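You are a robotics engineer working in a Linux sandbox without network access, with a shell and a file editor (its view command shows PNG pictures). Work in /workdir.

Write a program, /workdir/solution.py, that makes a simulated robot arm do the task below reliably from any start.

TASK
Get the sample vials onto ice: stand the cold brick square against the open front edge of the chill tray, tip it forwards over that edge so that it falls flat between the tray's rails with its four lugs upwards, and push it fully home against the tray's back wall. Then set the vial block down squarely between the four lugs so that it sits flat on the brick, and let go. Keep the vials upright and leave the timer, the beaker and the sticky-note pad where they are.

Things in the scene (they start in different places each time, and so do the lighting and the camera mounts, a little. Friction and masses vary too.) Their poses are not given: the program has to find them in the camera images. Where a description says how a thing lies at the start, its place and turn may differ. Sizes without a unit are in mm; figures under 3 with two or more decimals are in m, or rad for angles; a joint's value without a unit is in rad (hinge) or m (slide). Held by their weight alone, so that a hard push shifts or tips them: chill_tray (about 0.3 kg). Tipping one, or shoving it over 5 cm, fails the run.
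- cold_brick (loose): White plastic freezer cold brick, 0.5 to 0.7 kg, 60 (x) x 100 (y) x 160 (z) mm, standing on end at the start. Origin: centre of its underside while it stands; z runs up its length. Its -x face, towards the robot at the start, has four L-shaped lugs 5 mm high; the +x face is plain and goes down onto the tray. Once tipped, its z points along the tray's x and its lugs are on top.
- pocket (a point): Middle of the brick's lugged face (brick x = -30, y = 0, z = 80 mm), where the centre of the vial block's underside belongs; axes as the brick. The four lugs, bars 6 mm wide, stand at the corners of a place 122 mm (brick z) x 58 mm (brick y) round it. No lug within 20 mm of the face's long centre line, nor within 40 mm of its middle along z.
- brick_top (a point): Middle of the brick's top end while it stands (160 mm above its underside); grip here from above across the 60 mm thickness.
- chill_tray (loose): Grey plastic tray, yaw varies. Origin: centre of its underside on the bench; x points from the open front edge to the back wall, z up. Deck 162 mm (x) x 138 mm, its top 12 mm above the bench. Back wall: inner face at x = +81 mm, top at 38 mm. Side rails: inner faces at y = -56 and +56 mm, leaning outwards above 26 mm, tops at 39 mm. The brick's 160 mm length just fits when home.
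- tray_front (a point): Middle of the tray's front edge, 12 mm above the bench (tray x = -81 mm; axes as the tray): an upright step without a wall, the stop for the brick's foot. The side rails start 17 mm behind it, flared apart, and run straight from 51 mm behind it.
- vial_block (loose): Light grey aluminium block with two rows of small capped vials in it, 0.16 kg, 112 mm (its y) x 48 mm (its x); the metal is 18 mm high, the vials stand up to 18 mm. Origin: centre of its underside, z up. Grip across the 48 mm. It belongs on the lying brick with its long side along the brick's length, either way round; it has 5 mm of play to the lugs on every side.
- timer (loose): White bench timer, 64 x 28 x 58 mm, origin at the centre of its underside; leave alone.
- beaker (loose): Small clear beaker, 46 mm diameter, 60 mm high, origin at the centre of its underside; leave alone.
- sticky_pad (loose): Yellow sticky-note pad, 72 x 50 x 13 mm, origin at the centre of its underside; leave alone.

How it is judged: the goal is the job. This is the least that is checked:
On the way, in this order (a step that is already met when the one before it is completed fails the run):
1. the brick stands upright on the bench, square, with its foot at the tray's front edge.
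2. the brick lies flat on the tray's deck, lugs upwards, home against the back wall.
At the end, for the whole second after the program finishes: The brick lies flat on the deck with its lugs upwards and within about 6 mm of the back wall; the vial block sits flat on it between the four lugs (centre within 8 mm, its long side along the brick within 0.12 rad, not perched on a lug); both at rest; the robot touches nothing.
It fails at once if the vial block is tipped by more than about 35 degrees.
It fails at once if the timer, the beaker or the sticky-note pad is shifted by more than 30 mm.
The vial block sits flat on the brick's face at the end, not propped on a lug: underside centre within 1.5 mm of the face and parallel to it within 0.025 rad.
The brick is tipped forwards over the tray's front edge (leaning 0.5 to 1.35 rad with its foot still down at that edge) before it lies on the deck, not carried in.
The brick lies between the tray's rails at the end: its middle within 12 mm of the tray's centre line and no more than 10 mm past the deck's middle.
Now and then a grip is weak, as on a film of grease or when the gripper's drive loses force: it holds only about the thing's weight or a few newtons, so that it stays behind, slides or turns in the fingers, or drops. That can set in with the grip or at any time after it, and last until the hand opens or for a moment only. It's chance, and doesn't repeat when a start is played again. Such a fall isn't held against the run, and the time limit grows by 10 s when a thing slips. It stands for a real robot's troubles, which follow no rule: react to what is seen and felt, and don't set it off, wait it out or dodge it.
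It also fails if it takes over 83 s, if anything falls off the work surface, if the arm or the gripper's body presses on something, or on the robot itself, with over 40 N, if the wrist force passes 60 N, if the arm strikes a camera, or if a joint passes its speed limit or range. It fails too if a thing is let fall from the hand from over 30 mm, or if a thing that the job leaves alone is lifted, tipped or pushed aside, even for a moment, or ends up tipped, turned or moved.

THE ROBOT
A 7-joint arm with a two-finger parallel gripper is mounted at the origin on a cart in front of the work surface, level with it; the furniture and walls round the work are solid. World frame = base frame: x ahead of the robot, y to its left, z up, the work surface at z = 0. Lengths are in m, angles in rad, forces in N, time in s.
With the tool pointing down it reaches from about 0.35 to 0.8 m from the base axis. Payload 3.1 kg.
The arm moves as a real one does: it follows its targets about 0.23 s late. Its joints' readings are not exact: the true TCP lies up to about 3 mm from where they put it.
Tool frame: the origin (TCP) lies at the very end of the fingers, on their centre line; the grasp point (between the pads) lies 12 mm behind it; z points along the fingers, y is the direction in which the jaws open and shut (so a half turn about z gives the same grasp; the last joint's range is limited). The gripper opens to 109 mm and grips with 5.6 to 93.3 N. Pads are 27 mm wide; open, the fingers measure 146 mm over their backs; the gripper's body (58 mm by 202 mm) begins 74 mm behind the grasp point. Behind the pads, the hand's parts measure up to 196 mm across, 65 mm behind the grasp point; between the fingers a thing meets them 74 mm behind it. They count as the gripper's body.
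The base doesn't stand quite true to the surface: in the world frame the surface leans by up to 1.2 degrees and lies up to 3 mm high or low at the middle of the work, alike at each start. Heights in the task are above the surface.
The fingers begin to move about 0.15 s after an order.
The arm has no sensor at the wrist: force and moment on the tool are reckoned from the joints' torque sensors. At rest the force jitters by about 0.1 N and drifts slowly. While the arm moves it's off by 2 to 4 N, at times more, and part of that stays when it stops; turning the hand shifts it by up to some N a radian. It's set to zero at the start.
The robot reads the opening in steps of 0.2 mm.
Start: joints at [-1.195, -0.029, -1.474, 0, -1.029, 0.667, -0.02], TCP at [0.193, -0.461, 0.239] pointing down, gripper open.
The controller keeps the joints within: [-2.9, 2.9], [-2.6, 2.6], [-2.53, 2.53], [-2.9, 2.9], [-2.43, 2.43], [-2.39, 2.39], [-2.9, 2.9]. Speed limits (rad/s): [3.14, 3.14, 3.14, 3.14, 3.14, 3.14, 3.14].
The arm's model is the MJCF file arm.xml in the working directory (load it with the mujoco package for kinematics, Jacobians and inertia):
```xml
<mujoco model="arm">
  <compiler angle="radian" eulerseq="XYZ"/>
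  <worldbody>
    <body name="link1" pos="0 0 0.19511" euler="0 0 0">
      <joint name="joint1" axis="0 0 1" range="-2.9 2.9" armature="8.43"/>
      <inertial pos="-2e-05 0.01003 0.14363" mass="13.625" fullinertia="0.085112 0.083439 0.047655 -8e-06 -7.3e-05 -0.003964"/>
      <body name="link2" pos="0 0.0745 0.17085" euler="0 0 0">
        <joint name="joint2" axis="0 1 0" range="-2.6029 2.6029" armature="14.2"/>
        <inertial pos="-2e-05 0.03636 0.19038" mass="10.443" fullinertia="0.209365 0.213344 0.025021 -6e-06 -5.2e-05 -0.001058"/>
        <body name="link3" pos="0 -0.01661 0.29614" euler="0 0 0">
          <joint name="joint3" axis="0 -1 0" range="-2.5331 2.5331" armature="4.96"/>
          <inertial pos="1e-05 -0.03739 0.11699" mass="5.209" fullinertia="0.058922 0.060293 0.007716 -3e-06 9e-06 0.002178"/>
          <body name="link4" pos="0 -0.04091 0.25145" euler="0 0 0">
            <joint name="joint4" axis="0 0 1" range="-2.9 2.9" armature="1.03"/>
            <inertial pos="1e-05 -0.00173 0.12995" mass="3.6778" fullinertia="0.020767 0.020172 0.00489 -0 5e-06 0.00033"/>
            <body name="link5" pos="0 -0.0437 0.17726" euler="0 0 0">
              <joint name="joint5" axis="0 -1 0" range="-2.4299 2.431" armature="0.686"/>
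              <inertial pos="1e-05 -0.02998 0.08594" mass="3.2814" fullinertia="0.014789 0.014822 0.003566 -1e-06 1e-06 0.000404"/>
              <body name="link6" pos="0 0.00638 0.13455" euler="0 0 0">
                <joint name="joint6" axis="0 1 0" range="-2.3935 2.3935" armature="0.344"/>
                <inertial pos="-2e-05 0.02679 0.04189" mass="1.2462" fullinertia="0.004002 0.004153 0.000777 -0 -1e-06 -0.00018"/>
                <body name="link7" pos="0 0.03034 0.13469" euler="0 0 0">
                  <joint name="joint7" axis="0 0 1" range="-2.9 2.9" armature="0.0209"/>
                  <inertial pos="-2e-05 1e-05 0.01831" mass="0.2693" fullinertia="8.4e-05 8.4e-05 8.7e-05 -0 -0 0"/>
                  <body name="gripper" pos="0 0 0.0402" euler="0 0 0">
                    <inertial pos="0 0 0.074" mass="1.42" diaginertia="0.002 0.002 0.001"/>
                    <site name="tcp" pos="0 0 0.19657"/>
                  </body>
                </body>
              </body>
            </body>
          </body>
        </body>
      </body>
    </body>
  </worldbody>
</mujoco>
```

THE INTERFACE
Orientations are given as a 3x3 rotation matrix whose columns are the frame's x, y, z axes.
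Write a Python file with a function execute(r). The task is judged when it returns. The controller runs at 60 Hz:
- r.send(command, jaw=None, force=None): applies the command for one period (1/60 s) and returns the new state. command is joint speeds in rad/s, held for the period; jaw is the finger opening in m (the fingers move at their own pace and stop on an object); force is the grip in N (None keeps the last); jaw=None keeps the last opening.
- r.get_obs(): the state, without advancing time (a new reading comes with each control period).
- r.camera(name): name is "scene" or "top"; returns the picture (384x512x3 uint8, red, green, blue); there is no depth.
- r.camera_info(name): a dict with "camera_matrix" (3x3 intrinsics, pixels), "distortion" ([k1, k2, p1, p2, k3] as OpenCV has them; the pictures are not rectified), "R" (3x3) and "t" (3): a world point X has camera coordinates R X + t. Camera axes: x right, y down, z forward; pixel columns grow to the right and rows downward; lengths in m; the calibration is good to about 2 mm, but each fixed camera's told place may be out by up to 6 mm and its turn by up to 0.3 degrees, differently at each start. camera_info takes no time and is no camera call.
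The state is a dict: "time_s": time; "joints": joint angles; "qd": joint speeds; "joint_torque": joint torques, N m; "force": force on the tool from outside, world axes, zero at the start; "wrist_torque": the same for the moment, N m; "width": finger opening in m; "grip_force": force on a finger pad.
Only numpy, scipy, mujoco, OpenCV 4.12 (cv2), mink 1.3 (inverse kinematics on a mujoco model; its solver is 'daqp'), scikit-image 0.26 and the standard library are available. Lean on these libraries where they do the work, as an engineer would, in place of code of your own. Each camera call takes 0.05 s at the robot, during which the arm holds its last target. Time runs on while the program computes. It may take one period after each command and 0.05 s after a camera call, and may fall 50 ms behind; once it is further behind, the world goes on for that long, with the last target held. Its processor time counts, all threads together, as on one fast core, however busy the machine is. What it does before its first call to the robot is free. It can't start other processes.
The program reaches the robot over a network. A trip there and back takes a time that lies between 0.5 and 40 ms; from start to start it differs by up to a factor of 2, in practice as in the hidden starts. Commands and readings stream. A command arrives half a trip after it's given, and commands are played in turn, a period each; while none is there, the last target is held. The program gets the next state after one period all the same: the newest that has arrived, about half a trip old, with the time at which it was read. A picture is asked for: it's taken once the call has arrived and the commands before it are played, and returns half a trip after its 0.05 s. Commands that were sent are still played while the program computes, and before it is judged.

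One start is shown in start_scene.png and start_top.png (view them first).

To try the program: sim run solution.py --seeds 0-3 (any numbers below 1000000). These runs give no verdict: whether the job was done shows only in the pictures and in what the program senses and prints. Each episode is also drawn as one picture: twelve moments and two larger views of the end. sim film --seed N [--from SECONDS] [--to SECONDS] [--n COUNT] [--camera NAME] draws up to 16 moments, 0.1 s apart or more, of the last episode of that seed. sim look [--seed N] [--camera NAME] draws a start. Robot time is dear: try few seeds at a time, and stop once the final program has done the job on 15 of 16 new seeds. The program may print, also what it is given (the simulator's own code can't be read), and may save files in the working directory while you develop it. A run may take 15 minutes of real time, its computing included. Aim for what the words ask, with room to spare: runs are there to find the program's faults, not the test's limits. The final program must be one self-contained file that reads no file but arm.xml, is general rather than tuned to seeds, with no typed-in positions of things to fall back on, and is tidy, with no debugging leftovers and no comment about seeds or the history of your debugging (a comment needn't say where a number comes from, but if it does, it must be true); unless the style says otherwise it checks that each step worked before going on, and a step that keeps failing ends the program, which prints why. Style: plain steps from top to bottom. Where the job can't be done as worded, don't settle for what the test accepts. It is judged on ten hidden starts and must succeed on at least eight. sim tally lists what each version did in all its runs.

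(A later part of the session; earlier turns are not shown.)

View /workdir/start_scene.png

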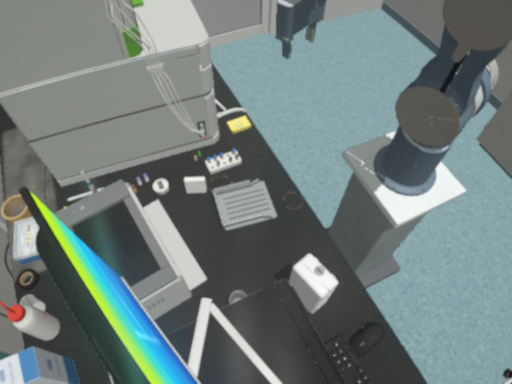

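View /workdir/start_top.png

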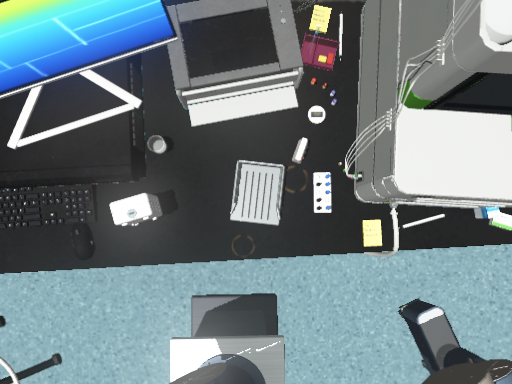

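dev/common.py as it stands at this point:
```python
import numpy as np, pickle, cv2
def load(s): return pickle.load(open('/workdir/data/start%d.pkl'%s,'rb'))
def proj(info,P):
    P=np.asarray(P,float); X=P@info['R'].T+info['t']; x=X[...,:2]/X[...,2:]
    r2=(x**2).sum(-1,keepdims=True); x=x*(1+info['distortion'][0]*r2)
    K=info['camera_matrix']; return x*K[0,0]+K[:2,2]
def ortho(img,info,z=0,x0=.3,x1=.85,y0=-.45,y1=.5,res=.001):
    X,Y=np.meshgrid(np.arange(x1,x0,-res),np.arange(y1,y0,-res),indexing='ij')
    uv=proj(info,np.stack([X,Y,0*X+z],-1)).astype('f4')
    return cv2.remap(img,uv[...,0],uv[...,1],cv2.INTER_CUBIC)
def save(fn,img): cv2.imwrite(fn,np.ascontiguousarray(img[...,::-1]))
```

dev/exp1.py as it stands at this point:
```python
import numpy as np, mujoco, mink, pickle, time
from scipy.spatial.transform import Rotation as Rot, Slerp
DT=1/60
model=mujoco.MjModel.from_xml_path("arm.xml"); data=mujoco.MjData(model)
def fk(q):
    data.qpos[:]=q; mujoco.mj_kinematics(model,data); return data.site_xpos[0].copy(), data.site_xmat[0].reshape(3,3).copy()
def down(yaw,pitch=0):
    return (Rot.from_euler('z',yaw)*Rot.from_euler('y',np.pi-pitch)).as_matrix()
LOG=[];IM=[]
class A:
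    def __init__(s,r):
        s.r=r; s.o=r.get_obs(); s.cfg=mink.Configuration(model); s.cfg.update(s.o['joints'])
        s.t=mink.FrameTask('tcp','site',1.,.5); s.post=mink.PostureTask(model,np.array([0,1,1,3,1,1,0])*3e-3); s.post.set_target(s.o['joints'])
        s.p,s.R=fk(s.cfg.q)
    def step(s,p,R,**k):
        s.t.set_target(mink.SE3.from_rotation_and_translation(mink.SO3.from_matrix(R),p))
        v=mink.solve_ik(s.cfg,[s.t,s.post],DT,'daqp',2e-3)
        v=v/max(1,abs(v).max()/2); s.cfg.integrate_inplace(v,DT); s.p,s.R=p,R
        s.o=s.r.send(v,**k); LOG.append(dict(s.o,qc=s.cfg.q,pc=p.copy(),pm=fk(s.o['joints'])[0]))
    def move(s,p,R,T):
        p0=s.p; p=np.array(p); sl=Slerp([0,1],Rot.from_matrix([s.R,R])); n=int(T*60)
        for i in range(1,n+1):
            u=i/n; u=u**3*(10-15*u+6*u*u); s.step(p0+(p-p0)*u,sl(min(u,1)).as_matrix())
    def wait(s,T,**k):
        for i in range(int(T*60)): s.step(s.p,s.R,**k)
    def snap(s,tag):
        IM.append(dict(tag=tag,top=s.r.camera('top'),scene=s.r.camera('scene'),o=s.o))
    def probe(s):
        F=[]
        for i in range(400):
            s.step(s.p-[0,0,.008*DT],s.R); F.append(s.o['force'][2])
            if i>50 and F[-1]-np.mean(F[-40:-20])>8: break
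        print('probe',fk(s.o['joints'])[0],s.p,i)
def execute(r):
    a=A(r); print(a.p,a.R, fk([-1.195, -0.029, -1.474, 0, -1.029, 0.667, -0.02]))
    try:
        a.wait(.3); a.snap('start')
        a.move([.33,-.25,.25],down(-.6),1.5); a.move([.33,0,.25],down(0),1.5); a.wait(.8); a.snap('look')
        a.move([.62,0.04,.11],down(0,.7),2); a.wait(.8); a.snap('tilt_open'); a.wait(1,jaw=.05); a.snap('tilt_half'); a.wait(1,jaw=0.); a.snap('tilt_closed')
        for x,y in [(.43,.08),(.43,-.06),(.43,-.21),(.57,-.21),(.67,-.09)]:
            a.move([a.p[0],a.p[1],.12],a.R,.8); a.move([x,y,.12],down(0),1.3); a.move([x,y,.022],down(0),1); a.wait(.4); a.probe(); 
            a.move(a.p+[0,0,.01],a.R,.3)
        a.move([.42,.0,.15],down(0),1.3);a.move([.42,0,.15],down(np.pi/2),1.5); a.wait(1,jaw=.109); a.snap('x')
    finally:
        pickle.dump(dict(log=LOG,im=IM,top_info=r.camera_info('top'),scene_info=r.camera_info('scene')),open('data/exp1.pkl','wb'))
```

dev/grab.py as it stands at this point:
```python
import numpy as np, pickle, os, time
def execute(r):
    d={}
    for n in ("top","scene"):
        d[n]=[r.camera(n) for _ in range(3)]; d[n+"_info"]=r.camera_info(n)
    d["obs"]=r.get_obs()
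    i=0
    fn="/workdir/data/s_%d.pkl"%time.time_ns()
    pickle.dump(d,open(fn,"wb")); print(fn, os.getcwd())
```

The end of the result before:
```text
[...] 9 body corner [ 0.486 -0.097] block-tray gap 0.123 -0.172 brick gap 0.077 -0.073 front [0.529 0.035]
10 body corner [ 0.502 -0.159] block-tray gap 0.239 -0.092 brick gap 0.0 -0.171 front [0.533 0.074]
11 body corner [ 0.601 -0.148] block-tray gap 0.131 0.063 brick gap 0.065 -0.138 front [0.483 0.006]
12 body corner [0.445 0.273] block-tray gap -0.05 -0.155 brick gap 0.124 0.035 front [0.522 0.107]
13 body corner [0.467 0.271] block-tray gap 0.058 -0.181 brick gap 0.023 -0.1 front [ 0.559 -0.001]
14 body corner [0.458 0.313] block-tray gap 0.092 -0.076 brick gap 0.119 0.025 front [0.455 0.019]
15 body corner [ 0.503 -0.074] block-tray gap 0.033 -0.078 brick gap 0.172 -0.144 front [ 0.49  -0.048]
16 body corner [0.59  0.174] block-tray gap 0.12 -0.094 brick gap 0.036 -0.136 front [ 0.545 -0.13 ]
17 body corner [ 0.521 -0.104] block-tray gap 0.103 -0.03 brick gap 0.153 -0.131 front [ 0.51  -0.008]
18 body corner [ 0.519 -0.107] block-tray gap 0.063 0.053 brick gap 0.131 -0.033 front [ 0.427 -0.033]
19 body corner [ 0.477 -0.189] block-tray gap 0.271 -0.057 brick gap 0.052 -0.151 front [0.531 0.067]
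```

```bash
cd /workdir; sed -i 's/for _ in range(3)/for _ in range(1)/' dev/grab.py; sim run dev/grab.py --seeds 20-49 > dev/log.txt; python - <<'E'
import re,os
t=open('dev/log.txt').read()
for s,f in re.findall(r'seed (\d+):.*?(/workdir/data/s_\d+.pkl)',t,re.S): os.rename(f,'data/start%s.pkl'%s)
E
python - <<'E'
import sys; sys.path.insert(0,'dev')
from exp1 import fk
from common import *
d=pickle.load(open('data/exp1.pkl','rb')); i=d['im'][4]; p,R=fk(i['o']['joints'])
u,v=np.mgrid[.03:-.06:-.0001,.04:-.04:-.0001]
P=p+np.dstack([0*u-.0135,v,u])@R.T; uv=proj(d['top_info'],P).astype('f4')
im=cv2.remap(i['top'],uv[...,0],uv[...,1],cv2.INTER_LINEAR); f=im.astype('f4'); c=np.clip((f[...,1]-f[...,2])*4+128,0,255).astype('u1')
save('pics/z2.png',np.hstack([im,np.dstack([c]*3)]))
ims=[ortho(load(s)['top'][0],load(s)['top_info'],res=.0025) for s in range(20,50)]
save('/workdir/pics/z.png',np.vstack([np.hstack(ims[i:i+5]) for i in range(0,30,5)]))
E
```

View /workdir/pics/z.png

View /workdir/pics/z2.png

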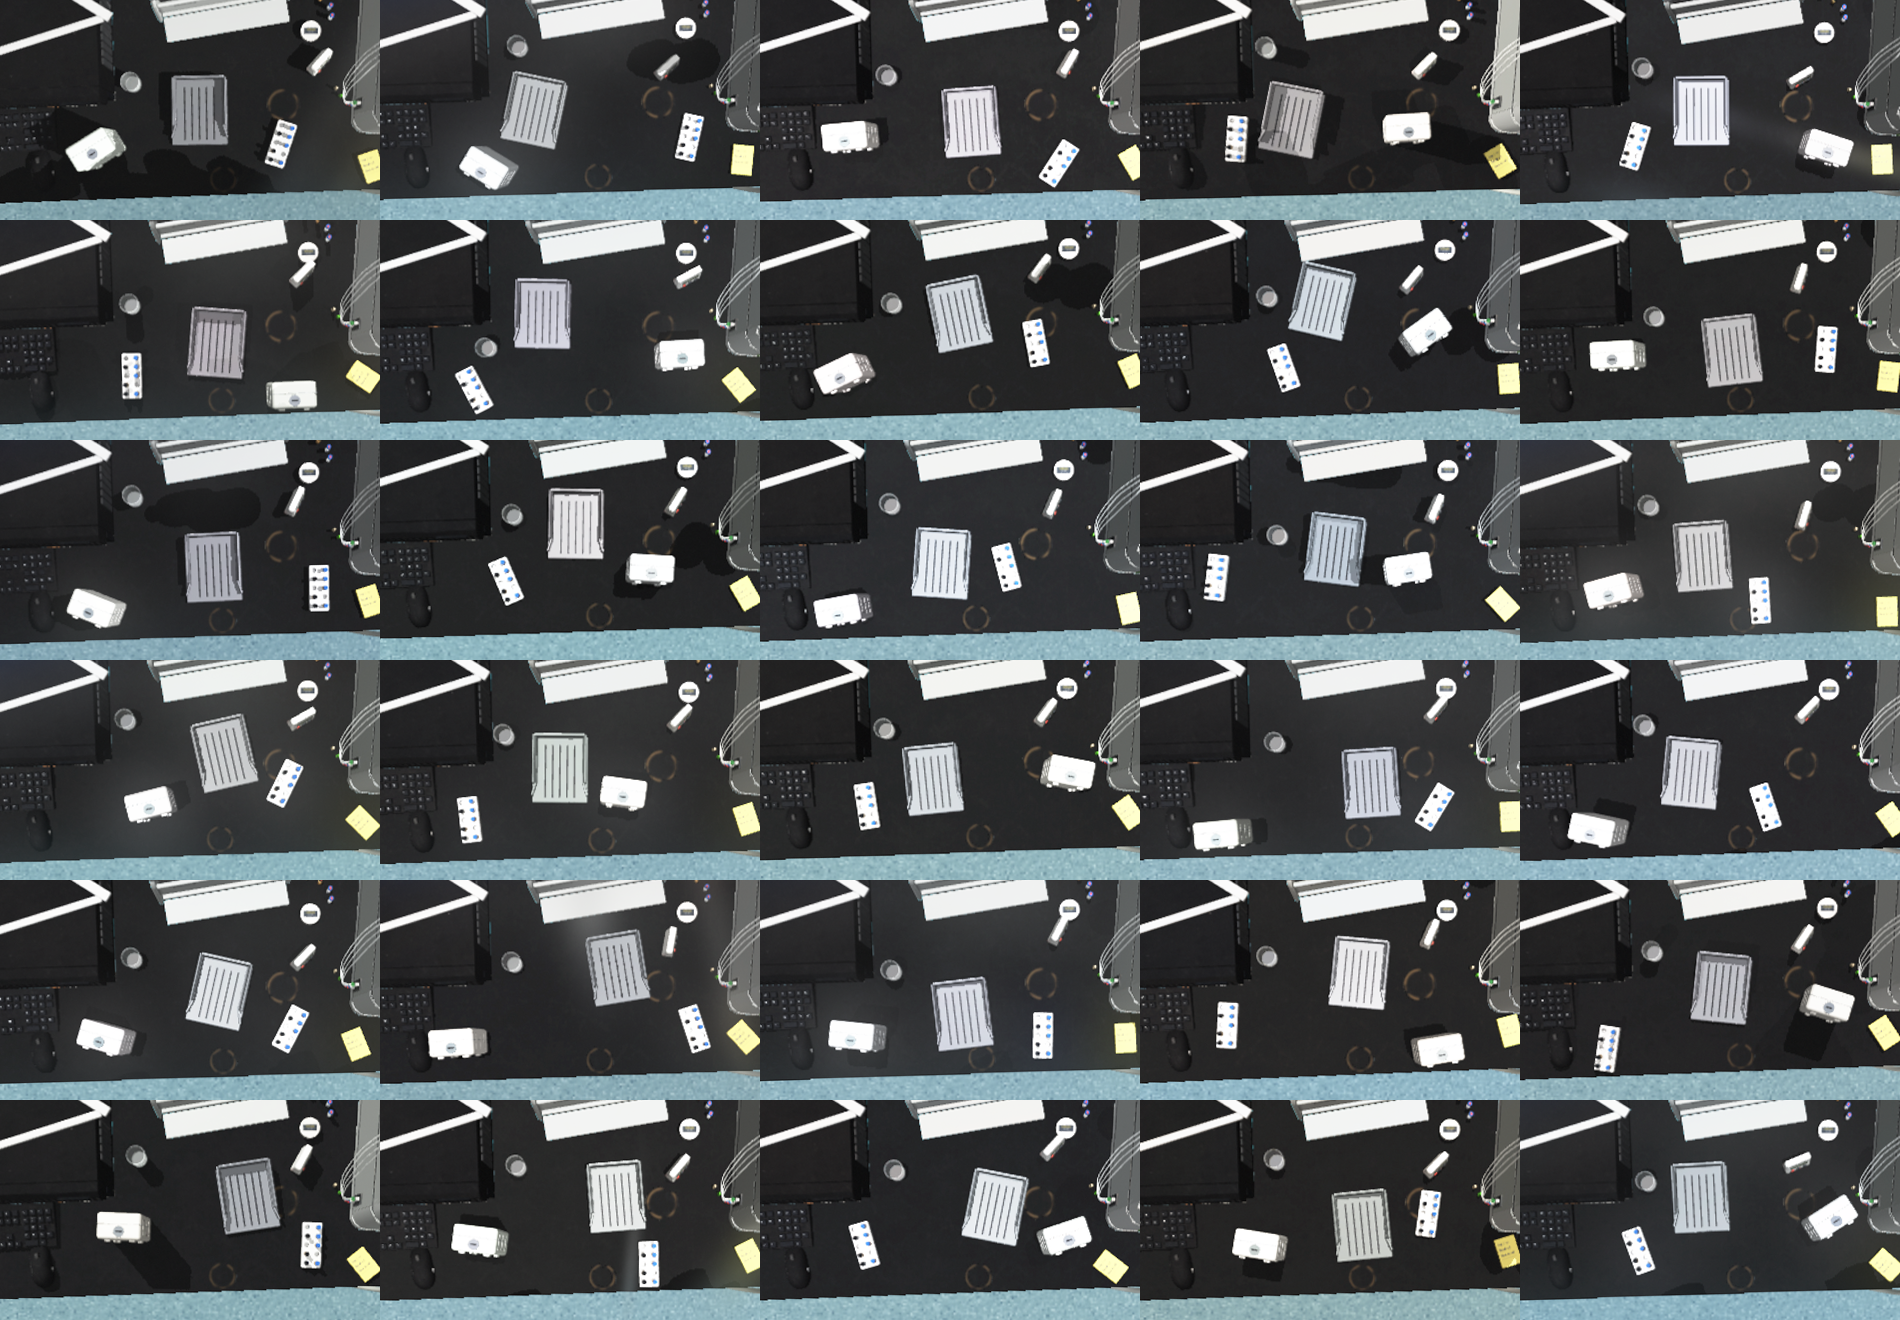

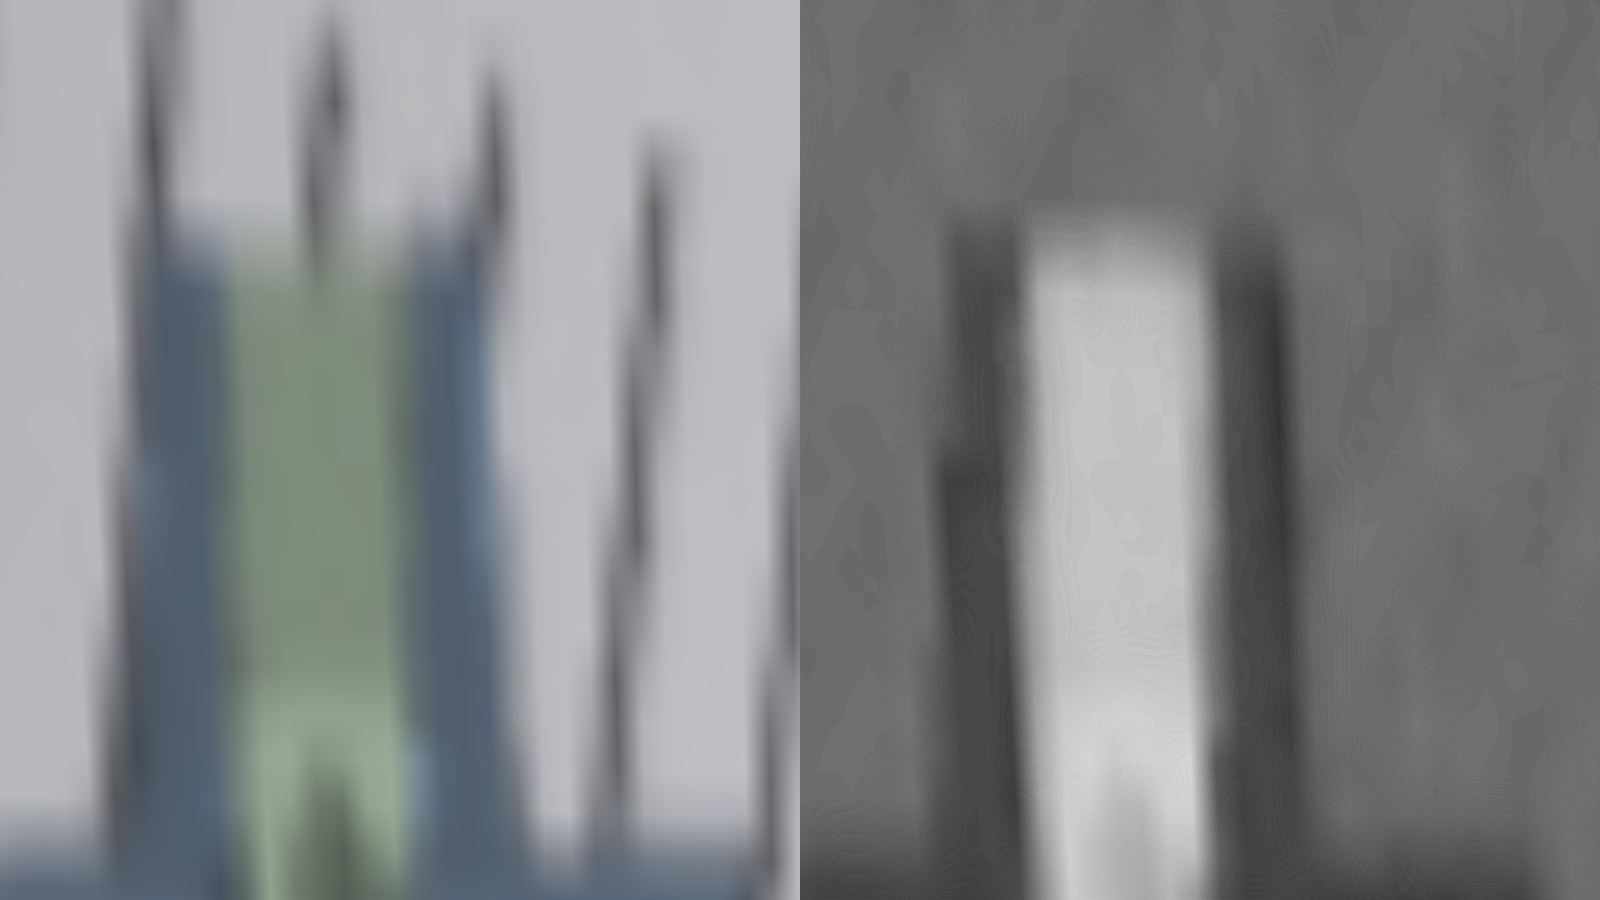

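```bash
cd /workdir; cat > solution.py <<'E'
"""Tip the cold brick into the chill tray and set the vial block between its lugs.

All places are in the bench frame (z = 0 on the work surface). A pose is (x, y, yaw).
The yaw of the block and of the lying brick is that of their long side.
"""
import itertools

import cv2
import mink
import mujoco
import numpy as np
from scipy.ndimage import distance_transform_edt, map_coordinates
from scipy.optimize import least_squares
from scipy.spatial.transform import Rotation, Slerp

DT = 1 / 60
LAG = 0.23
TRIES = 4

# The work surface in the base frame, measured by touching it with the fingertips.
BENCH_R = Rotation.from_rotvec([-0.0115, -0.0076, 0]).as_matrix()
BENCH_T = np.array([0, 0, -0.0026])

DECK_Z = 0.012
TRAY_FRONT = -0.081
FACE_Z = DECK_Z + 0.060         # the lugged face of the lying brick
PAD_HALF = 0.0135
BLOCK_LEAN = 0.5                # leaning back keeps the wide hand off the instruments behind the block
LOOKOUT = (0.33, 0.0, 0.25)     # with the TCP here the arm hides none of the bench


class Failure(Exception):
    """A step that cannot be done; the message says why."""


# ---------------------------------------------------------------- geometry

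def turn(yaw):
    c, s = np.cos(yaw), np.sin(yaw)
    return np.array([[c, -s, 0], [s, c, 0], [0, 0, 1]])


def at(pose, points):
    """Points given in the frame of a pose, in the bench frame."""
    return np.asarray(points, float) @ turn(pose[2]).T + [pose[0], pose[1], 0]


def shifted(pose, x=0.0, y=0.0):
    return np.array([*at(pose, [x, y, 0])[:2], pose[2]])


def relative(pose, frame):
    """A pose as seen from another one, with the yaw taken either way round."""
    x, y, _ = np.array([pose[0] - frame[0], pose[1] - frame[1], 0]) @ turn(frame[2])
    return np.array([x, y, (pose[2] - frame[2] + np.pi / 2) % np.pi - np.pi / 2])


def box(length, width, bottom, top, x=0.0):
    return np.array(list(itertools.product(
        (x - length / 2, x + length / 2), (-width / 2, width / 2), (bottom, top))))


def hand(yaw, lean=0.0):
    """Tool orientation: jaws across the direction yaw, fingers down and `lean` towards it."""
    return Rotation.from_euler("ZY", [yaw, np.pi - lean]).as_matrix()


ROUND = 0.005                   # radius of the brick's edges
TRAY = np.vstack([box(0.162, 0.138, 0, DECK_Z), box(0.117, 0.133, 0, 0.039, x=0.028)])
STANDING = box(0.060 - 2 * ROUND, 0.100 - 2 * ROUND, ROUND, 0.160 - ROUND)
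BLOCK = box(0.112, 0.048, 0, 0.018)


# ---------------------------------------------------------------- arm

class Arm:
    """Straight-line TCP moves on top of the joint speed interface."""

    def __init__(self, robot):
        self.model = mujoco.MjModel.from_xml_path("arm.xml")
        self.target = mink.Configuration(self.model)
        self.reading = mink.Configuration(self.model)
        self.tcp_task = mink.FrameTask("tcp", "site", position_cost=1.0, orientation_cost=0.5)
        self.posture_task = mink.PostureTask(self.model, 0.003 * np.array([0, 1, 1, 3, 1, 1, 0]), gain=0.04)
        self.limits = [mink.ConfigurationLimit(self.model)]
        self.robot = robot
        self.state = robot.get_obs()
        self.forces = [self.state["force"]]
        self.posture_task.set_target(self.state["joints"])
        self.synchronise()

    def tcp(self):
        """Measured position and orientation of the TCP."""
        self.reading.update(self.state["joints"])
        frame = self.reading.get_transform_frame_to_world("tcp", "site")
        return (frame.translation() - BENCH_T) @ BENCH_R, BENCH_R.T @ frame.rotation().as_matrix()

    def synchronise(self):
        """Take the joints of the resting arm as the target that commands add to."""
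        self.target.update(self.state["joints"])
        self.position, self.orientation = self.tcp()

    def force(self, periods=4):
        return np.mean(self.forces[-periods:], axis=0)

    def send(self, speeds=np.zeros(7), **gripper):
        self.state = self.robot.send(speeds, **gripper)
        self.forces.append(self.state["force"])

    def wait(self, seconds=LAG + 0.15):
        for _ in range(round(seconds / DT)):
            self.send()

    def step(self, position, orientation):
        self.position, self.orientation = position, orientation
        self.tcp_task.set_target(mink.SE3.from_rotation_and_translation(
            mink.SO3.from_matrix(BENCH_R @ orientation), BENCH_R @ position + BENCH_T))
        speeds = mink.solve_ik(self.target, [self.tcp_task, self.posture_task], DT, "daqp",
                               damping=1e-7, limits=self.limits)
        speeds /= max(1.0, np.abs(speeds).max() / 2.4)
        self.target.integrate_inplace(speeds, DT)
        self.send(speeds)

    def move(self, position, orientation=None, speed=0.3, stop=None):
        """Move smoothly at a mean speed. Returns False if stop() cut the move short."""
        start, goal = self.position, np.asarray(position, float)
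        ends = Rotation.from_matrix([self.orientation, self.orientation if orientation is None else orientation])
        distance = np.linalg.norm(goal - start)
        seconds = max(distance / speed, np.sqrt(6 * distance / 1.0), (ends[0].inv() * ends[1]).magnitude() / 1.2, 0.2)
        u = np.linspace(0, 1, round(seconds / DT) + 1)[1:]
        shares = (1 - np.cos(np.pi * u)) / 2
        for share, rotation in zip(shares, Slerp([0, 1], ends)(shares).as_matrix()):
            self.step(start + share * (goal - start), rotation)
            if stop is not None and stop():
                return False
        return True

    def rise(self, height, **options):
        return self.move([*self.position[:2], max(height, self.position[2])], **options)

    def feel(self, direction, reach, threshold, speed=0.012):
        """Creep on until something pushes back. Rests at the contact and returns it, or None."""
        direction = np.asarray(direction, float)
        start, free = self.position, self.force(12)
        for travel in np.arange(0, reach + speed * LAG, speed * DT):
            self.step(start + direction * min(travel, reach), self.orientation)
            if (free - self.force(3)) @ direction > threshold:
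                contact = self.tcp()[0]
                self.step(start + direction * ((contact - start) @ direction), self.orientation)
                self.wait(LAG)
                return contact
        return None

    def jaws(self, opening, force=None):
        """Order an opening without waiting for it."""
        self.send(jaw=opening, force=force)

    def await_jaws(self):
        """Wait until the fingers stand still and return their opening."""
        self.wait(0.25)
        for _ in range(20):
            before = self.state["width"]
            self.wait(0.1)
            if abs(self.state["width"] - before) < 0.0005:
                break
        return self.state["width"]


# ---------------------------------------------------------------- camera

class View:
    """The top camera and its latest picture."""

    CELL = 0.004
    MAP_ORIGIN = np.array([0.28, -0.5])
    MAP = np.moveaxis(np.mgrid[0.28:0.86:CELL, -0.5:0.5:CELL], 0, -1)

    def __init__(self, robot):
        info = robot.camera_info("top")
        self.robot = robot
        self.K, self.k1 = info["camera_matrix"], info["distortion"][0]
        self.R, self.t = info["R"] @ BENCH_R, info["R"] @ BENCH_T + info["t"]

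    def take(self):
        self.picture = self.robot.camera("top").astype(np.float32)
        self.grey = self.picture.min(axis=2)
        self.bright = np.float32(cv2.morphologyEx(self.grey, cv2.MORPH_TOPHAT, np.ones((91, 91))) > 40)
        red, green, blue = cv2.split(self.picture)
        self.floor = np.minimum(green, blue) - red > 0.13 * green + 3
        self.neutral = np.ptp(self.picture, axis=2) < 0.25 * self.picture.max(axis=2)

    def project(self, points):
        p = np.asarray(points) @ self.R.T + self.t
        xy = p[..., :2] / p[..., 2:]
        return xy * (1 + self.k1 * (xy ** 2).sum(-1, keepdims=True)) * np.diag(self.K)[:2] + self.K[:2, 2]

    def sample(self, image, points):
        uv = self.project(points).astype(np.float32)
        return cv2.remap(np.float32(image), uv[..., 0], uv[..., 1], cv2.INTER_LINEAR)

    def plan(self, image, height):
        """An image redrawn on the map, true for things at the given height."""
        return self.sample(image, np.dstack([self.MAP, np.full(self.MAP.shape[:2], height)]))

    def silhouette(self, points, margin):
        """Mask of the convex hull of some points, grown by a margin in pixels."""
        mask = np.zeros(self.grey.shape, np.uint8)
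        cv2.fillConvexPoly(mask, cv2.convexHull(np.int32(self.project(points).round())), 1)
        return cv2.dilate(mask, np.ones((2 * margin + 1, 2 * margin + 1), np.uint8)) > 0

    def search(self, mask, length, width, height):
        """Rough pose of the rectangle that the mask best fills while leaving its surround empty."""
        plan = self.plan(mask, height)
        n = int(np.hypot(length, width) / 2 / self.CELL) + 4
        u, v = np.mgrid[-n:n + 1, -n:n + 1] * self.CELL
        best_score, best = -np.inf, None
        for yaw in np.arange(-1.5, 1.6, 0.1):
            c, s = np.cos(yaw), np.sin(yaw)
            outside = np.maximum(abs(u * c + v * s) - length / 2, abs(v * c - u * s) - width / 2)
            inner, ring = outside < 0, (outside > 0) & (outside < 0.012)
            score = cv2.filter2D(plan, -1, np.float32(inner / inner.sum() - ring / ring.sum()))
            if score.max() > best_score:
                best_score, best = score.max(), np.array([*self.MAP.reshape(-1, 2)[score.argmax()], yaw])
        return best

    def fit(self, shape, pose, radius=0.0, hidden=None):
        """Refine a pose so that the outline of a convex shape (grown by radius) lies on
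        bright-to-dark edges. Also returns the share of the outline that was matched."""
        for reach in (4.0, 3.0, 2.5):
            uv = self.project(at(pose, shape))
            hull = cv2.convexHull(np.float32(uv), returnPoints=False)[:, 0]
            points, normals = [], []
            for i, j in zip(hull, np.roll(hull, -1)):
                side = uv[j] - uv[i]
                length = np.linalg.norm(side)
                for along in np.arange(2.0, length - 2.0):
                    points.append(shape[i] + (shape[j] - shape[i]) * along / length)
                    normals.append([side[1] / length, -side[0] / length])
            points, normals = np.array(points), np.array(normals)
            grown = normals * radius * self.K[0, 0] / (at(pose, points) @ self.R[2] + self.t[2])[:, None]
            expected = self.project(at(pose, points)) + grown
            steps = np.arange(-reach, reach + 0.01, 0.25)
            probes = (expected[:, None] + normals[:, None] * steps[:, None]).T[::-1]
            profiles = map_coordinates(self.grey, probes, order=1).T
            drops = np.maximum(-np.diff(profiles), 0) ** 2
            edges = expected + normals * (drops @ (steps[1:] - 0.125) / (drops.sum(1) + 1e-9))[:, None]
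            usable = profiles[:, -1] < 0.6 * profiles.max(axis=1) - 5
            if hidden is not None:
                usable &= ~map_coordinates(hidden, expected.T[::-1], order=0)
            if usable.sum() < 20:
                return pose, 0.0
            result = least_squares(
                lambda p: ((edges - self.project(at(p, points)) - grown) * normals).sum(1)[usable],
                pose, loss="cauchy", f_scale=0.3, x_scale=[0.002, 0.002, 0.03], xtol=1e-4, ftol=1e-4)
            pose = result.x
        return pose, np.sum(abs(result.fun) < 0.8) / len(points)

    def align_to_pads(self, position, orientation):
        """Shift the camera so that it sees the shut green pads where the arm has them."""
        cell, span = 0.0004, 0.024
        along, across = np.mgrid[-0.024 - span:0.008 + span:cell, -0.016 - span:0.016 + span:cell]
        side = position + np.dstack([np.full_like(along, -PAD_HALF), across, along]) @ orientation.T
        greenness = self.sample(self.picture[..., 1] - self.picture[..., 2], side)
        n = round(span / cell)
        along, across = along[n:-n, n:-n], across[n:-n, n:-n]
        pattern = np.where(along < 0, np.where(abs(across) < 0.009, 1.0, -0.5), 0.0)
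        scores = cv2.matchTemplate(greenness, cv2.GaussianBlur(np.float32(pattern), (0, 0), 3), cv2.TM_CCOEFF_NORMED)
        _, score, _, (column, row) = cv2.minMaxLoc(scores)
        tip = position + orientation @ [-PAD_HALF, 0, 0]
        seen = tip + orientation @ [0, (column - n) * cell, (row - n) * cell]
        lens = -self.R.T @ self.t
        shift = lens + (seen - lens) * (tip[2] - lens[2]) / (seen[2] - lens[2]) - tip
        print("calib", score, shift)
        if score < 0.6:
            return False
        self.t = self.t + self.R @ shift
        return True

    def room(self, ignore):
        """Maps of the distance to the nearest thing, bar a silhouette, and to the bench's edge."""
        floor = cv2.morphologyEx(np.uint8(self.floor), cv2.MORPH_OPEN, np.ones((7, 7), np.uint8))
        things = (self.bright > 0) & ~ignore & (cv2.dilate(floor, np.ones((5, 5), np.uint8)) == 0)
        return [distance_transform_edt(self.plan(mask, 0) < 0.5) * self.CELL for mask in (things, floor)]

    def clearance(self, distances, poses, length, width):
        """Least value of a distance map over a rectangle, for each of many poses."""
        u, v = np.meshgrid(np.linspace(-length / 2, length / 2, 7), np.linspace(-width / 2, width / 2, 7))
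        x, y, yaw = np.moveaxis(np.asarray(poses, float)[..., None], -2, 0)
        u, v = u.ravel(), v.ravel()
        cells = [(x + u * np.cos(yaw) - v * np.sin(yaw) - self.MAP_ORIGIN[0]) / self.CELL,
                 (y + u * np.sin(yaw) + v * np.cos(yaw) - self.MAP_ORIGIN[1]) / self.CELL]
        return map_coordinates(distances, cells, order=1).min(axis=-1)


def find_tray(view, near=None, hidden=None):
    if near is None:
        near = view.search(view.bright * view.neutral, 0.170, 0.138, 0.02)
    pose, match = view.fit(TRAY, near, hidden=hidden)
    print("tray", pose, match)
    if match < 0.4:
        raise Failure("the tray cannot be seen")
    return pose


def find_standing_brick(view, near=None):
    """Pose of the brick if it stands on end, else None."""
    if near is None:
        near = view.search(np.clip((view.grey - 130) / 80, 0, 1) * view.neutral, 0.060, 0.100, 0.160)
    pose, match = view.fit(STANDING, near, radius=ROUND)
    print("brick", pose, match)
    return pose if match > 0.4 else None


def find_block_on_bench(view):
    """Pose of the block if it is upright on the bench, else None."""
    pose, match = view.fit(BLOCK, view.search(view.bright * view.neutral, 0.112, 0.048, 0.018))
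    print("block", pose, match)
    return pose if match > 0.6 else None


# ---------------------------------------------------------------- steps

def look(arm, view):
    """Draw the hand back from wherever it is and take a picture."""
    arm.move(LOOKOUT, hand(0))
    arm.wait(0.15)
    view.take()


def align_camera(arm, view):
    """Show the shut fingers to the camera to take out the error in its told place."""
    arm.jaws(0.0, force=20)
    arm.move([0.32, -0.22, 0.25], hand(-0.6), speed=0.35)
    arm.move([0.36, -0.05, 0.25], hand(0, 0.2), speed=0.35)
    for x in (0.56, 0.58, 0.60):
        arm.move([x, 0, 0.15], hand(0, 0.8))
        arm.wait(0.6)
        arm.synchronise()
        view.take()
        if view.align_to_pads(*arm.tcp()):
            return
    raise Failure("the camera does not see the finger pads")


def plan_route(view, brick, goal):
    """Via pose for the short way along the bench that keeps the brick clear of everything."""
    things, edge = view.room(view.silhouette(at(brick, box(0.074, 0.104, 0, 0.160)), 2))
    share = np.linspace(0, 1, 12)[:, None, None]
    offsets = np.mgrid[-0.15:0.061:0.015, -0.18:0.181:0.03].reshape(2, -1).T
    vias = np.array([[*((brick + goal)[:2] / 2 + offset), yaw]
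                     for offset in offsets for yaw in ((brick[2] + goal[2]) / 2, goal[2])])
    poses = np.concatenate([brick + share * (vias - brick), vias + share * (goal - vias)])
    gaps = view.clearance(things, poses, 0.064, 0.100)
    support = view.clearance(edge, poses, 0, 0)
    length = np.linalg.norm((vias - brick)[:, :2], axis=1) + np.linalg.norm((goal - vias)[:, :2], axis=1)
    cost = length + 4 * np.maximum(0.014 - gaps, 0).sum(0) + 2 * np.maximum(0.015 - support, 0).sum(0)
    best = cost.argmin()
    print("route", vias[best], gaps[:, best].min(), support[:, best].min())
    if gaps[1:-1, best].min() < 0.002:
        raise Failure("there is no free way for the brick to the tray")
    return vias[best]


def carry_brick(arm, view, brick, tray):
    """Grip the standing brick, carry it just above the bench and stand it against the tray."""
    grip_z, hover = 0.125, 0.006
    stage = shifted(tray, TRAY_FRONT - 0.030 - 0.014)
    route = [plan_route(view, brick, stage), stage]
    quarter = np.pi / 2 if brick[1] + stage[1] > 0 else -np.pi / 2

    arm.jaws(0.095, force=60)
    arm.move([*brick[:2], 0.195], hand(brick[2] + quarter))
    arm.move([*brick[:2], grip_z], speed=0.1)
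    arm.wait(0.15)
    arm.jaws(0.0)
    width = arm.await_jaws()
    empty = arm.force(8)[2]
    held = abs(width - 0.060) < 0.006

    def slipped():
        return arm.force(8)[2] > empty - 2.0 or arm.state["width"] < width - 0.004

    if held:
        arm.rise(grip_z + hover)
        arm.wait()
        print("weight", empty - arm.force(8)[2], width, arm.state["grip_force"])
        held = not slipped()
    for pose in route:
        held = held and arm.move([*pose[:2], grip_z + hover], hand(pose[2] + quarter), speed=0.09, stop=slipped)
    if held:
        # A little past touching, so that the foot ends against the edge and squares the tray.
        arm.move(at(tray, [TRAY_FRONT - 0.030 + 0.0015, 0, grip_z + hover]), speed=0.018)
        arm.wait(LAG)
        print("down", arm.feel([0, 0, -1], hover + 0.006, 3.5))
    else:
        print("the brick is not held properly: letting go to try again")
        arm.wait()
    arm.jaws(0.095)
    arm.await_jaws()
    arm.rise(0.195)


def tip_brick(arm, brick):
    """Push the top of the lugged face forwards until the brick topples."""
    height, touch = 0.148, -0.030 - PAD_HALF
    arm.jaws(0.0, force=20)
    arm.move(at(brick, [touch - 0.018, 0, 0.20]), hand(brick[2]))
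    arm.move(at(brick, [touch - 0.018, 0, height]), speed=0.12)
    arm.move(at(brick, [touch + 0.072, 0, height]), speed=0.04)
    arm.wait(0.7)


def execute(r):
    arm, view = Arm(r), View(r)
    view.take()
    align_camera(arm, view)
    look(arm, view)
    tray = find_tray(view)
    brick = find_standing_brick(view)
    block = find_block_on_bench(view)
    carry_brick(arm, view, brick, tray)
    look(arm, view)
    r.camera("scene")
    brick = find_standing_brick(view, shifted(tray, TRAY_FRONT - 0.03))
    tray = find_tray(view, tray, view.silhouette(at(brick, box(.06, .1, 0, .16)), 3))
    print(relative(brick, tray))
    tip_brick(arm, brick)
    look(arm, view)
    r.camera("scene")
    arm.jaws(0.04)
    arm.move(at(tray, [TRAY_FRONT - 0.075, 0, 0.10]), hand(tray[2]))
    arm.move(at(tray, [TRAY_FRONT - 0.075, 0, 0.035]), speed=.1)
    arm.wait()
    print(arm.feel(turn(tray[2])[:, 0], 0.075 - PAD_HALF + 0.002 + 0.004, 15, speed=0.02))
    arm.wait()
    arm.move(at(tray, [TRAY_FRONT - 0.03, 0, 0.035]))
    arm.rise(.12)
    look(arm, view)
    r.camera("scene")
E
cat > dev/mk.py <<'E'
# wraps solution.py with a recorder -> dev/rec.py
src=open('/workdir/solution.py').read()
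src+='''

_execute=execute
class _Rec:
    def __init__(s,r): s.r=r; s.log=[]; s.im=[]; s.o=None
    def send(s,c,**k): s.o=s.r.send(c,**k); s.log.append((s.o,k)); return s.o
    def get_obs(s): s.o=s.r.get_obs(); return s.o
    def camera(s,n): i=s.r.camera(n); s.im.append((n,i,s.o)); return i
    def camera_info(s,n): return s.r.camera_info(n)
def execute(r):
    import pickle,time,builtins
    np.set_printoptions(precision=4,suppress=True,linewidth=200)
    w=_Rec(r); globals()['print']=lambda *a:builtins.print('%5.1f'%(w.o['time_s'] if w.o else 0),*[round(float(x),4) if isinstance(x,(float,np.floating)) else x for x in a])
    try: _execute(w)
    finally:
        fn='/workdir/data/r_%d.pkl'%time.time_ns(); builtins.print(fn)
        pickle.dump(dict(log=w.log,im=w.im,top_info=r.camera_info('top'),scene_info=r.camera_info('scene')),open(fn,'wb'))
'''
open('/workdir/dev/rec.py','w').write(src)
E
cat > dev/go.sh <<'E'
cd /workdir; python dev/mk.py; sim run dev/rec.py --seeds $1 > dev/log.txt; python - <<'P'
import re,os
t=open('dev/log.txt').read()
for s,f in re.findall(r'seed (\d+): .*?(/workdir/data/r_\d+.pkl)',t,re.S): os.rename(f,'data/run%s.pkl'%s)
P
grep -v '/data/r_' dev/log.txt
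E
cat > dev/t2.py <<'E'
import sys,os; os.chdir('/workdir'); sys.path[:0]=['.','dev']
from common import *
import solution as S, time
np.set_printoptions(precision=4,suppress=True,linewidth=200)
class F:
    def __init__(s,d): s.d=d
    def camera(s,n): return s.d[n][0]
    def camera_info(s,n): return s.d[n+'_info']
S.print=lambda *a:out.extend([np.round(x,3) if not isinstance(x,str) else x for x in a])
tiles=[]
for s in range(50):
    out=[]; v=S.View(F(load(s))); t=time.process_time(); v.take()
    tr=S.find_tray(v); br=S.find_standing_brick(v); bl=S.find_block_on_bench(v); t1=time.process_time()
    st=S.shifted(tr,-.125)
    try: S.plan_route(v,br,st)
    except S.Failure as e: out.append(e)
    print(s,*out,'%.2f %.2f'%(t1-t,time.process_time()-t1))
E
OMP_NUM_THREADS=1 python dev/t2.py
```

```text
0 tray [ 0.642 -0.075 -0.245] 0.98 brick [ 0.432 -0.287  0.075] 0.899 block [ 0.486  0.228 -0.433] 1.0 route [ 0.446 -0.226 -0.245] 0.012 0.056 1.10 0.24
1 tray [0.55  0.03  0.006] 0.98 brick [ 0.55  -0.173  0.304] 0.888 block [ 0.551  0.169 -0.265] 1.0 route [ 0.412 -0.102  0.006] 0.011 0.048 0.96 0.06
2 tray [ 0.616  0.004 -0.208] 0.867 brick [ 0.496 -0.136 -0.169] 0.857 block [ 0.441  0.262 -0.197] 1.0 route [ 0.45  -0.053 -0.188] 0.011 0.078 0.84 0.12
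3 tray [ 0.608 -0.04  -0.063] 1.0 brick [ 0.519 -0.196 -0.09 ] 0.842 block [ 0.512  0.136 -0.143] 1.0 route [ 0.456 -0.144 -0.077] 0.011 0.088 1.20 0.11
4 tray [ 0.517 -0.034 -0.067] 0.966 brick [ 0.415  0.274 -0.002] 0.707 block [ 0.502 -0.204 -0.135] 1.0 route [ 0.374  0.124 -0.067] 0.01 0.018 1.26 0.10
5 tray [ 0.576 -0.087 -0.109] 0.888 brick [ 0.443  0.211 -0.527] 0.829 block [ 0.512 -0.258 -0.375] 1.0 route [ 0.447  0.069 -0.318] 0.012 0.084 1.19 0.08
6 tray [ 0.609  0.069 -0.061] 0.964 brick [ 0.454  0.265 -0.137] 0.883 block [ 0.471 -0.155  0.357] 1.0 route [ 0.454  0.261 -0.099] 0.011 0.098 0.99 0.10
7 tray [ 0.592 -0.045 -0.135] 1.0 brick [ 0.465 -0.299  0.039] 0.748 block [ 0.509  0.168 -0.364] 1.0 route [ 0.437 -0.104 -0.048] 0.011 0.065 0.88 0.08
8 tray [ 0.606 -0.041  0.142] 1.0 brick [ 0.411  0.213 -0.066] 0.771 block [ 0.466 -0.201 -0.086] 1.0 route [0.417 0.167 0.142] 0.01 0.056 1.10 0.08
9 tray [0.609 0.046 0.134] 0.995 brick [0.477 0.227 0.178] 0.804 block [ 0.45  -0.196 -0.07 ] 1.0 route [0.451 0.128 0.156] 0.011 0.083 0.96 0.08
10 tray [ 0.613  0.06  -0.176] 0.974 brick [ 0.436  0.213 -0.163] 0.762 block [ 0.449 -0.249 -0.256] 1.0 route [ 0.463  0.147 -0.169] 0.01 0.08 1.15 0.36
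11 tray [ 0.562 -0.013 -0.236] 0.995 brick [ 0.429  0.215 -0.539] 0.882 block [ 0.556 -0.243 -0.159] 1.0 route [ 0.435  0.146 -0.387] 0.012 0.081 1.14 0.15
12 tray [ 0.602  0.094 -0.169] 0.944 brick [ 0.566 -0.147 -0.171] 0.844 block [0.436 0.169 0.196] 1.0 route [ 0.433 -0.076 -0.169] 0.0 0.065 there is no free way for the brick to the tray 1.21 0.11
13 tray [ 0.639 -0.011 -0.122] 1.0 brick [ 0.483 -0.141 -0.325] 0.851 block [0.458 0.167 0.188] 1.0 route [ 0.484 -0.098 -0.122] 0.011 0.111 1.08 0.09
14 tray [ 0.535  0.007 -0.151] 0.98 brick [ 0.473 -0.233  0.338] 0.874 block [0.465 0.208 0.343] 1.0 route [ 0.382 -0.074 -0.151] 0.01 0.018 1.17 0.09
15 tray [ 0.571 -0.057 -0.12 ] 1.0 brick [0.424 0.26  0.092] 0.819 block [ 0.464 -0.171 -0.104] 1.0 route [ 0.435  0.139 -0.014] 0.011 0.071 1.18 0.10
16 tray [ 0.626 -0.136 -0.075] 0.938 brick [ 0.438 -0.283  0.111] 0.891 block [ 0.53   0.088 -0.333] 1.0 route [ 0.455 -0.235  0.018] 0.011 0.069 0.93 0.08
17 tray [ 0.591 -0.014 -0.075] 0.935 brick [0.434 0.279 0.328] 0.757 block [ 0.525 -0.209  0.314] 1.0 route [0.436 0.257 0.127] 0.011 0.084 1.15 0.10
18 tray [ 0.506 -0.05  -0.208] 0.965 brick [0.483 0.218 0.124] 0.822 block [ 0.505 -0.211  0.138] 1.0 route [ 0.388  0.097 -0.208] 0.01 0.016 1.24 0.09
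19 tray [ 0.611  0.05  -0.221] 0.944 brick [ 0.466  0.26  -0.113] 0.78 block [ 0.456 -0.292 -0.472] 1.0 route [ 0.477  0.229 -0.167] 0.011 0.106 1.19 0.06
20 tray [0.571 0.002 0.012] 0.985 brick [0.477 0.241 0.553] 0.881 block [ 0.491 -0.2   -0.318] 1.0 route [0.417 0.091 0.282] 0.01 0.06 1.01 0.10
21 tray [ 0.571  0.115 -0.208] 0.969 brick [ 0.436  0.209 -0.543] 0.84 block [ 0.507 -0.27  -0.217] 1.0 route [ 0.427  0.205 -0.376] 0.01 0.067 1.17 0.09
22 tray [ 0.542 -0.027  0.073] 1.0 brick [0.507 0.254 0.099] 0.798 block [ 0.443 -0.244 -0.577] 1.0 route [0.387 0.079 0.086] 0.004 0.027 1.12 0.09
23 tray [ 0.548  0.123 -0.199] 0.894 brick [ 0.526 -0.156  0.07 ] 0.894 block [ 0.504  0.259 -0.064] 1.0 route [ 0.385  0.056 -0.064] 0.011 0.021 0.93 0.08
24 tray [0.569 0.048 0.008] 0.985 brick [ 0.481 -0.247 -0.311] 0.873 block [ 0.486  0.212 -0.295] 1.0 route [ 0.433 -0.04   0.008] 0.012 0.073 1.23 0.09
25 tray [ 0.54 -0.04 -0.07] 0.924 brick [ 0.418 -0.213  0.051] 0.907 block [0.461 0.17  0.024] 1.0 route [ 0.386 -0.122 -0.01 ] 0.011 0.022 0.99 0.08
26 tray [ 0.611  0.092 -0.032] 0.785 brick [ 0.511 -0.234  0.059] 0.796 block [0.426 0.264 0.489] 0.99 route [ 0.468  0.021 -0.032] 0.011 0.112 0.93 0.08
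27 tray [0.611 0.002 0.206] 1.0 brick [0.467 0.268 0.44 ] 0.809 block [ 0.542 -0.188  0.189] 1.0 route [0.433 0.122 0.323] 0.011 0.073 1.23 0.10
28 tray [ 0.643  0.045 -0.235] 0.89 brick [ 0.56  -0.199  0.626] 0.878 block [0.481 0.14  0.341] 1.0 route [ 0.466 -0.093 -0.235] 0.0 0.098 1.22 0.07
29 tray [ 0.521 -0.028  0.113] 0.995 brick [0.511 0.236 0.045] 0.761 block [ 0.527 -0.262 -0.074] 1.0 route [0.379 0.067 0.079] 0.009 0.019 0.93 0.08
30 tray [ 0.529 -0.032  0.051] 0.894 brick [ 0.431  0.239 -0.339] 0.869 block [ 0.48  -0.295  0.014] 1.0 route [ 0.388  0.041 -0.144] 0.011 0.032 0.93 0.07
31 tray [ 0.635  0.011 -0.011] 0.979 brick [ 0.522 -0.164 -0.057] 0.789 block [0.498 0.184 0.408] 1.0 route [ 0.501 -0.076 -0.011] 0.013 0.129 1.16 0.10
32 tray [ 0.539  0.047 -0.07 ] 0.995 brick [0.43  0.271 0.18 ] 0.673 block [ 0.532 -0.115  0.259] 1.0 route [0.392 0.133 0.055] 0.011 0.032 1.21 0.10
33 tray [ 0.574  0.013 -0.127] 0.985 brick [ 0.525 -0.159  0.151] 0.839 block [ 0.507  0.309 -0.116] 0.969 route [ 0.412 -0.095 -0.127] 0.011 0.048 1.30 0.10
34 tray [0.557 0.044 0.073] 0.965 brick [0.474 0.246 0.256] 0.809 block [ 0.45  -0.098  0.062] 1.0 route [0.393 0.11  0.164] 0.01 0.037 1.25 0.14
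35 tray [ 0.613 -0.059  0.224] 0.985 brick [0.489 0.111 0.246] 0.755 block [ 0.542 -0.209 -0.454] 1.0 route [0.445 0.012 0.235] 0.011 0.085 1.16 0.08
36 tray [ 0.576  0.05  -0.012] 0.975 brick [ 0.514 -0.102 -0.141] 0.72 block [0.452 0.276 0.116] 0.98 route [ 0.437 -0.085 -0.012] 0.012 0.073 1.20 0.11
37 tray [0.549 0.068 0.102] 0.934 brick [ 0.562 -0.252 -0.194] 0.824 block [0.486 0.233 0.152] 1.0 route [ 0.418 -0.069 -0.046] 0.01 0.048 1.15 0.10
38 tray [ 0.539 -0.076  0.068] 0.995 brick [0.42  0.27  0.095] 0.843 block [ 0.484 -0.233 -0.548] 1.0 route [ 0.387 -0.027  0.081] 0.01 0.019 1.11 0.12
39 tray [ 0.565  0.073 -0.097] 0.904 brick [ 0.43   0.282 -0.167] 0.829 block [ 0.483 -0.112  0.326] 1.0 route [ 0.42   0.244 -0.132] 0.011 0.063 1.18 0.10
40 tray [ 0.568 -0.047 -0.224] 0.871 brick [ 0.456  0.215 -0.259] 0.696 block [ 0.479 -0.223 -0.478] 1.0 route [ 0.451  0.128 -0.242] 0.011 0.09 1.00 0.10
41 tray [ 0.625 -0.093  0.166] 0.99 brick [0.445 0.283 0.062] 0.858 block [ 0.479 -0.283  0.317] 1.0 route [ 0.459 -0.005  0.114] 0.01 0.097 0.96 0.06
42 tray [ 0.512 -0.005  0.119] 0.965 brick [ 0.461  0.236 -0.1  ] 0.865 block [ 0.462 -0.205 -0.017] 1.0 route [0.364 0.108 0.119] 0.011 0.004 0.85 0.08
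43 tray [ 0.614 -0.047 -0.096] 1.0 brick [ 0.428 -0.229  0.173] 0.737 block [ 0.488  0.282 -0.05 ] 1.0 route [ 0.429 -0.222 -0.096] 0.01 0.056 1.16 0.42
44 tray [ 0.577 -0.003 -0.105] 0.985 brick [ 0.537 -0.25  -0.302] 0.842 block [ 0.43   0.282 -0.149] 0.99 route [ 0.42  -0.09  -0.105] 0.011 0.047 1.06 0.09
45 tray [ 0.606 -0.117  0.155] 1.0 brick [ 0.528  0.175 -0.048] 0.875 block [ 0.488 -0.275 -0.033] 1.0 route [ 0.445 -0.071  0.155] 0.012 0.073 1.22 0.11
46 tray [ 0.604 -0.087  0.08 ] 0.806 brick [ 0.497  0.231 -0.128] 0.777 block [ 0.441 -0.17   0.022] 1.0 route [ 0.443  0.157 -0.024] 0.0 0.083 there is no free way for the brick to the tray 1.20 0.11
47 tray [ 0.579 -0.086 -0.199] 1.0 brick [ 0.507 -0.245  0.318] 0.864 block [0.488 0.239 0.279] 1.0 route [ 0.422 -0.183 -0.199] 0.011 0.046 1.20 0.08
48 tray [ 0.534 -0.053  0.096] 0.985 brick [ 0.487  0.184 -0.163] 0.892 block [ 0.566 -0.218 -0.139] 1.0 route [ 0.388  0.059 -0.033] 0.01 0.024 1.26 0.10
49 tray [0.602 0.049 0.057] 1.0 brick [ 0.547 -0.256  0.566] 0.882 block [0.474 0.204 0.353] 1.0 route [ 0.467 -0.017  0.057] 0.012 0.103 1.11 0.10
```

```bash
cd /workdir; bash dev/go.sh 8
```

```text
seed 8: ran (33.28 s, 0.54 s of it while the program computed)
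  peaks (forces smoothed over 0.04 s; joint_speed as a share of its limit): {'wrist_N': 5.88, 'joint_speed': 0.61}
  printed:
      4.1 calib 0.988 [-0.0011 -0.0008 -0.    ]
      5.5 tray [ 0.6074 -0.0401  0.1422] 1.0
      5.5 brick [ 0.4124  0.2141 -0.0657] 0.7706
      5.5 block [ 0.4668 -0.2004 -0.0864] 1.0
      5.5 route [0.418  0.1982 0.0383] 0.0103 0.0564
      9.3 weight 7.4301 0.06 59.6251
     14.6 down [ 0.4999 -0.0556  0.1253]
     17.4 brick [ 0.4977 -0.058   0.1281] 0.4839
     17.4 tray [ 0.6089 -0.0405  0.1233] 0.7208
     17.4 [-0.1125 -0.0036  0.0048]
     29.1 None
seed 8 drawn, picture: /workdir/pics/film_54_8.png
1 run
```

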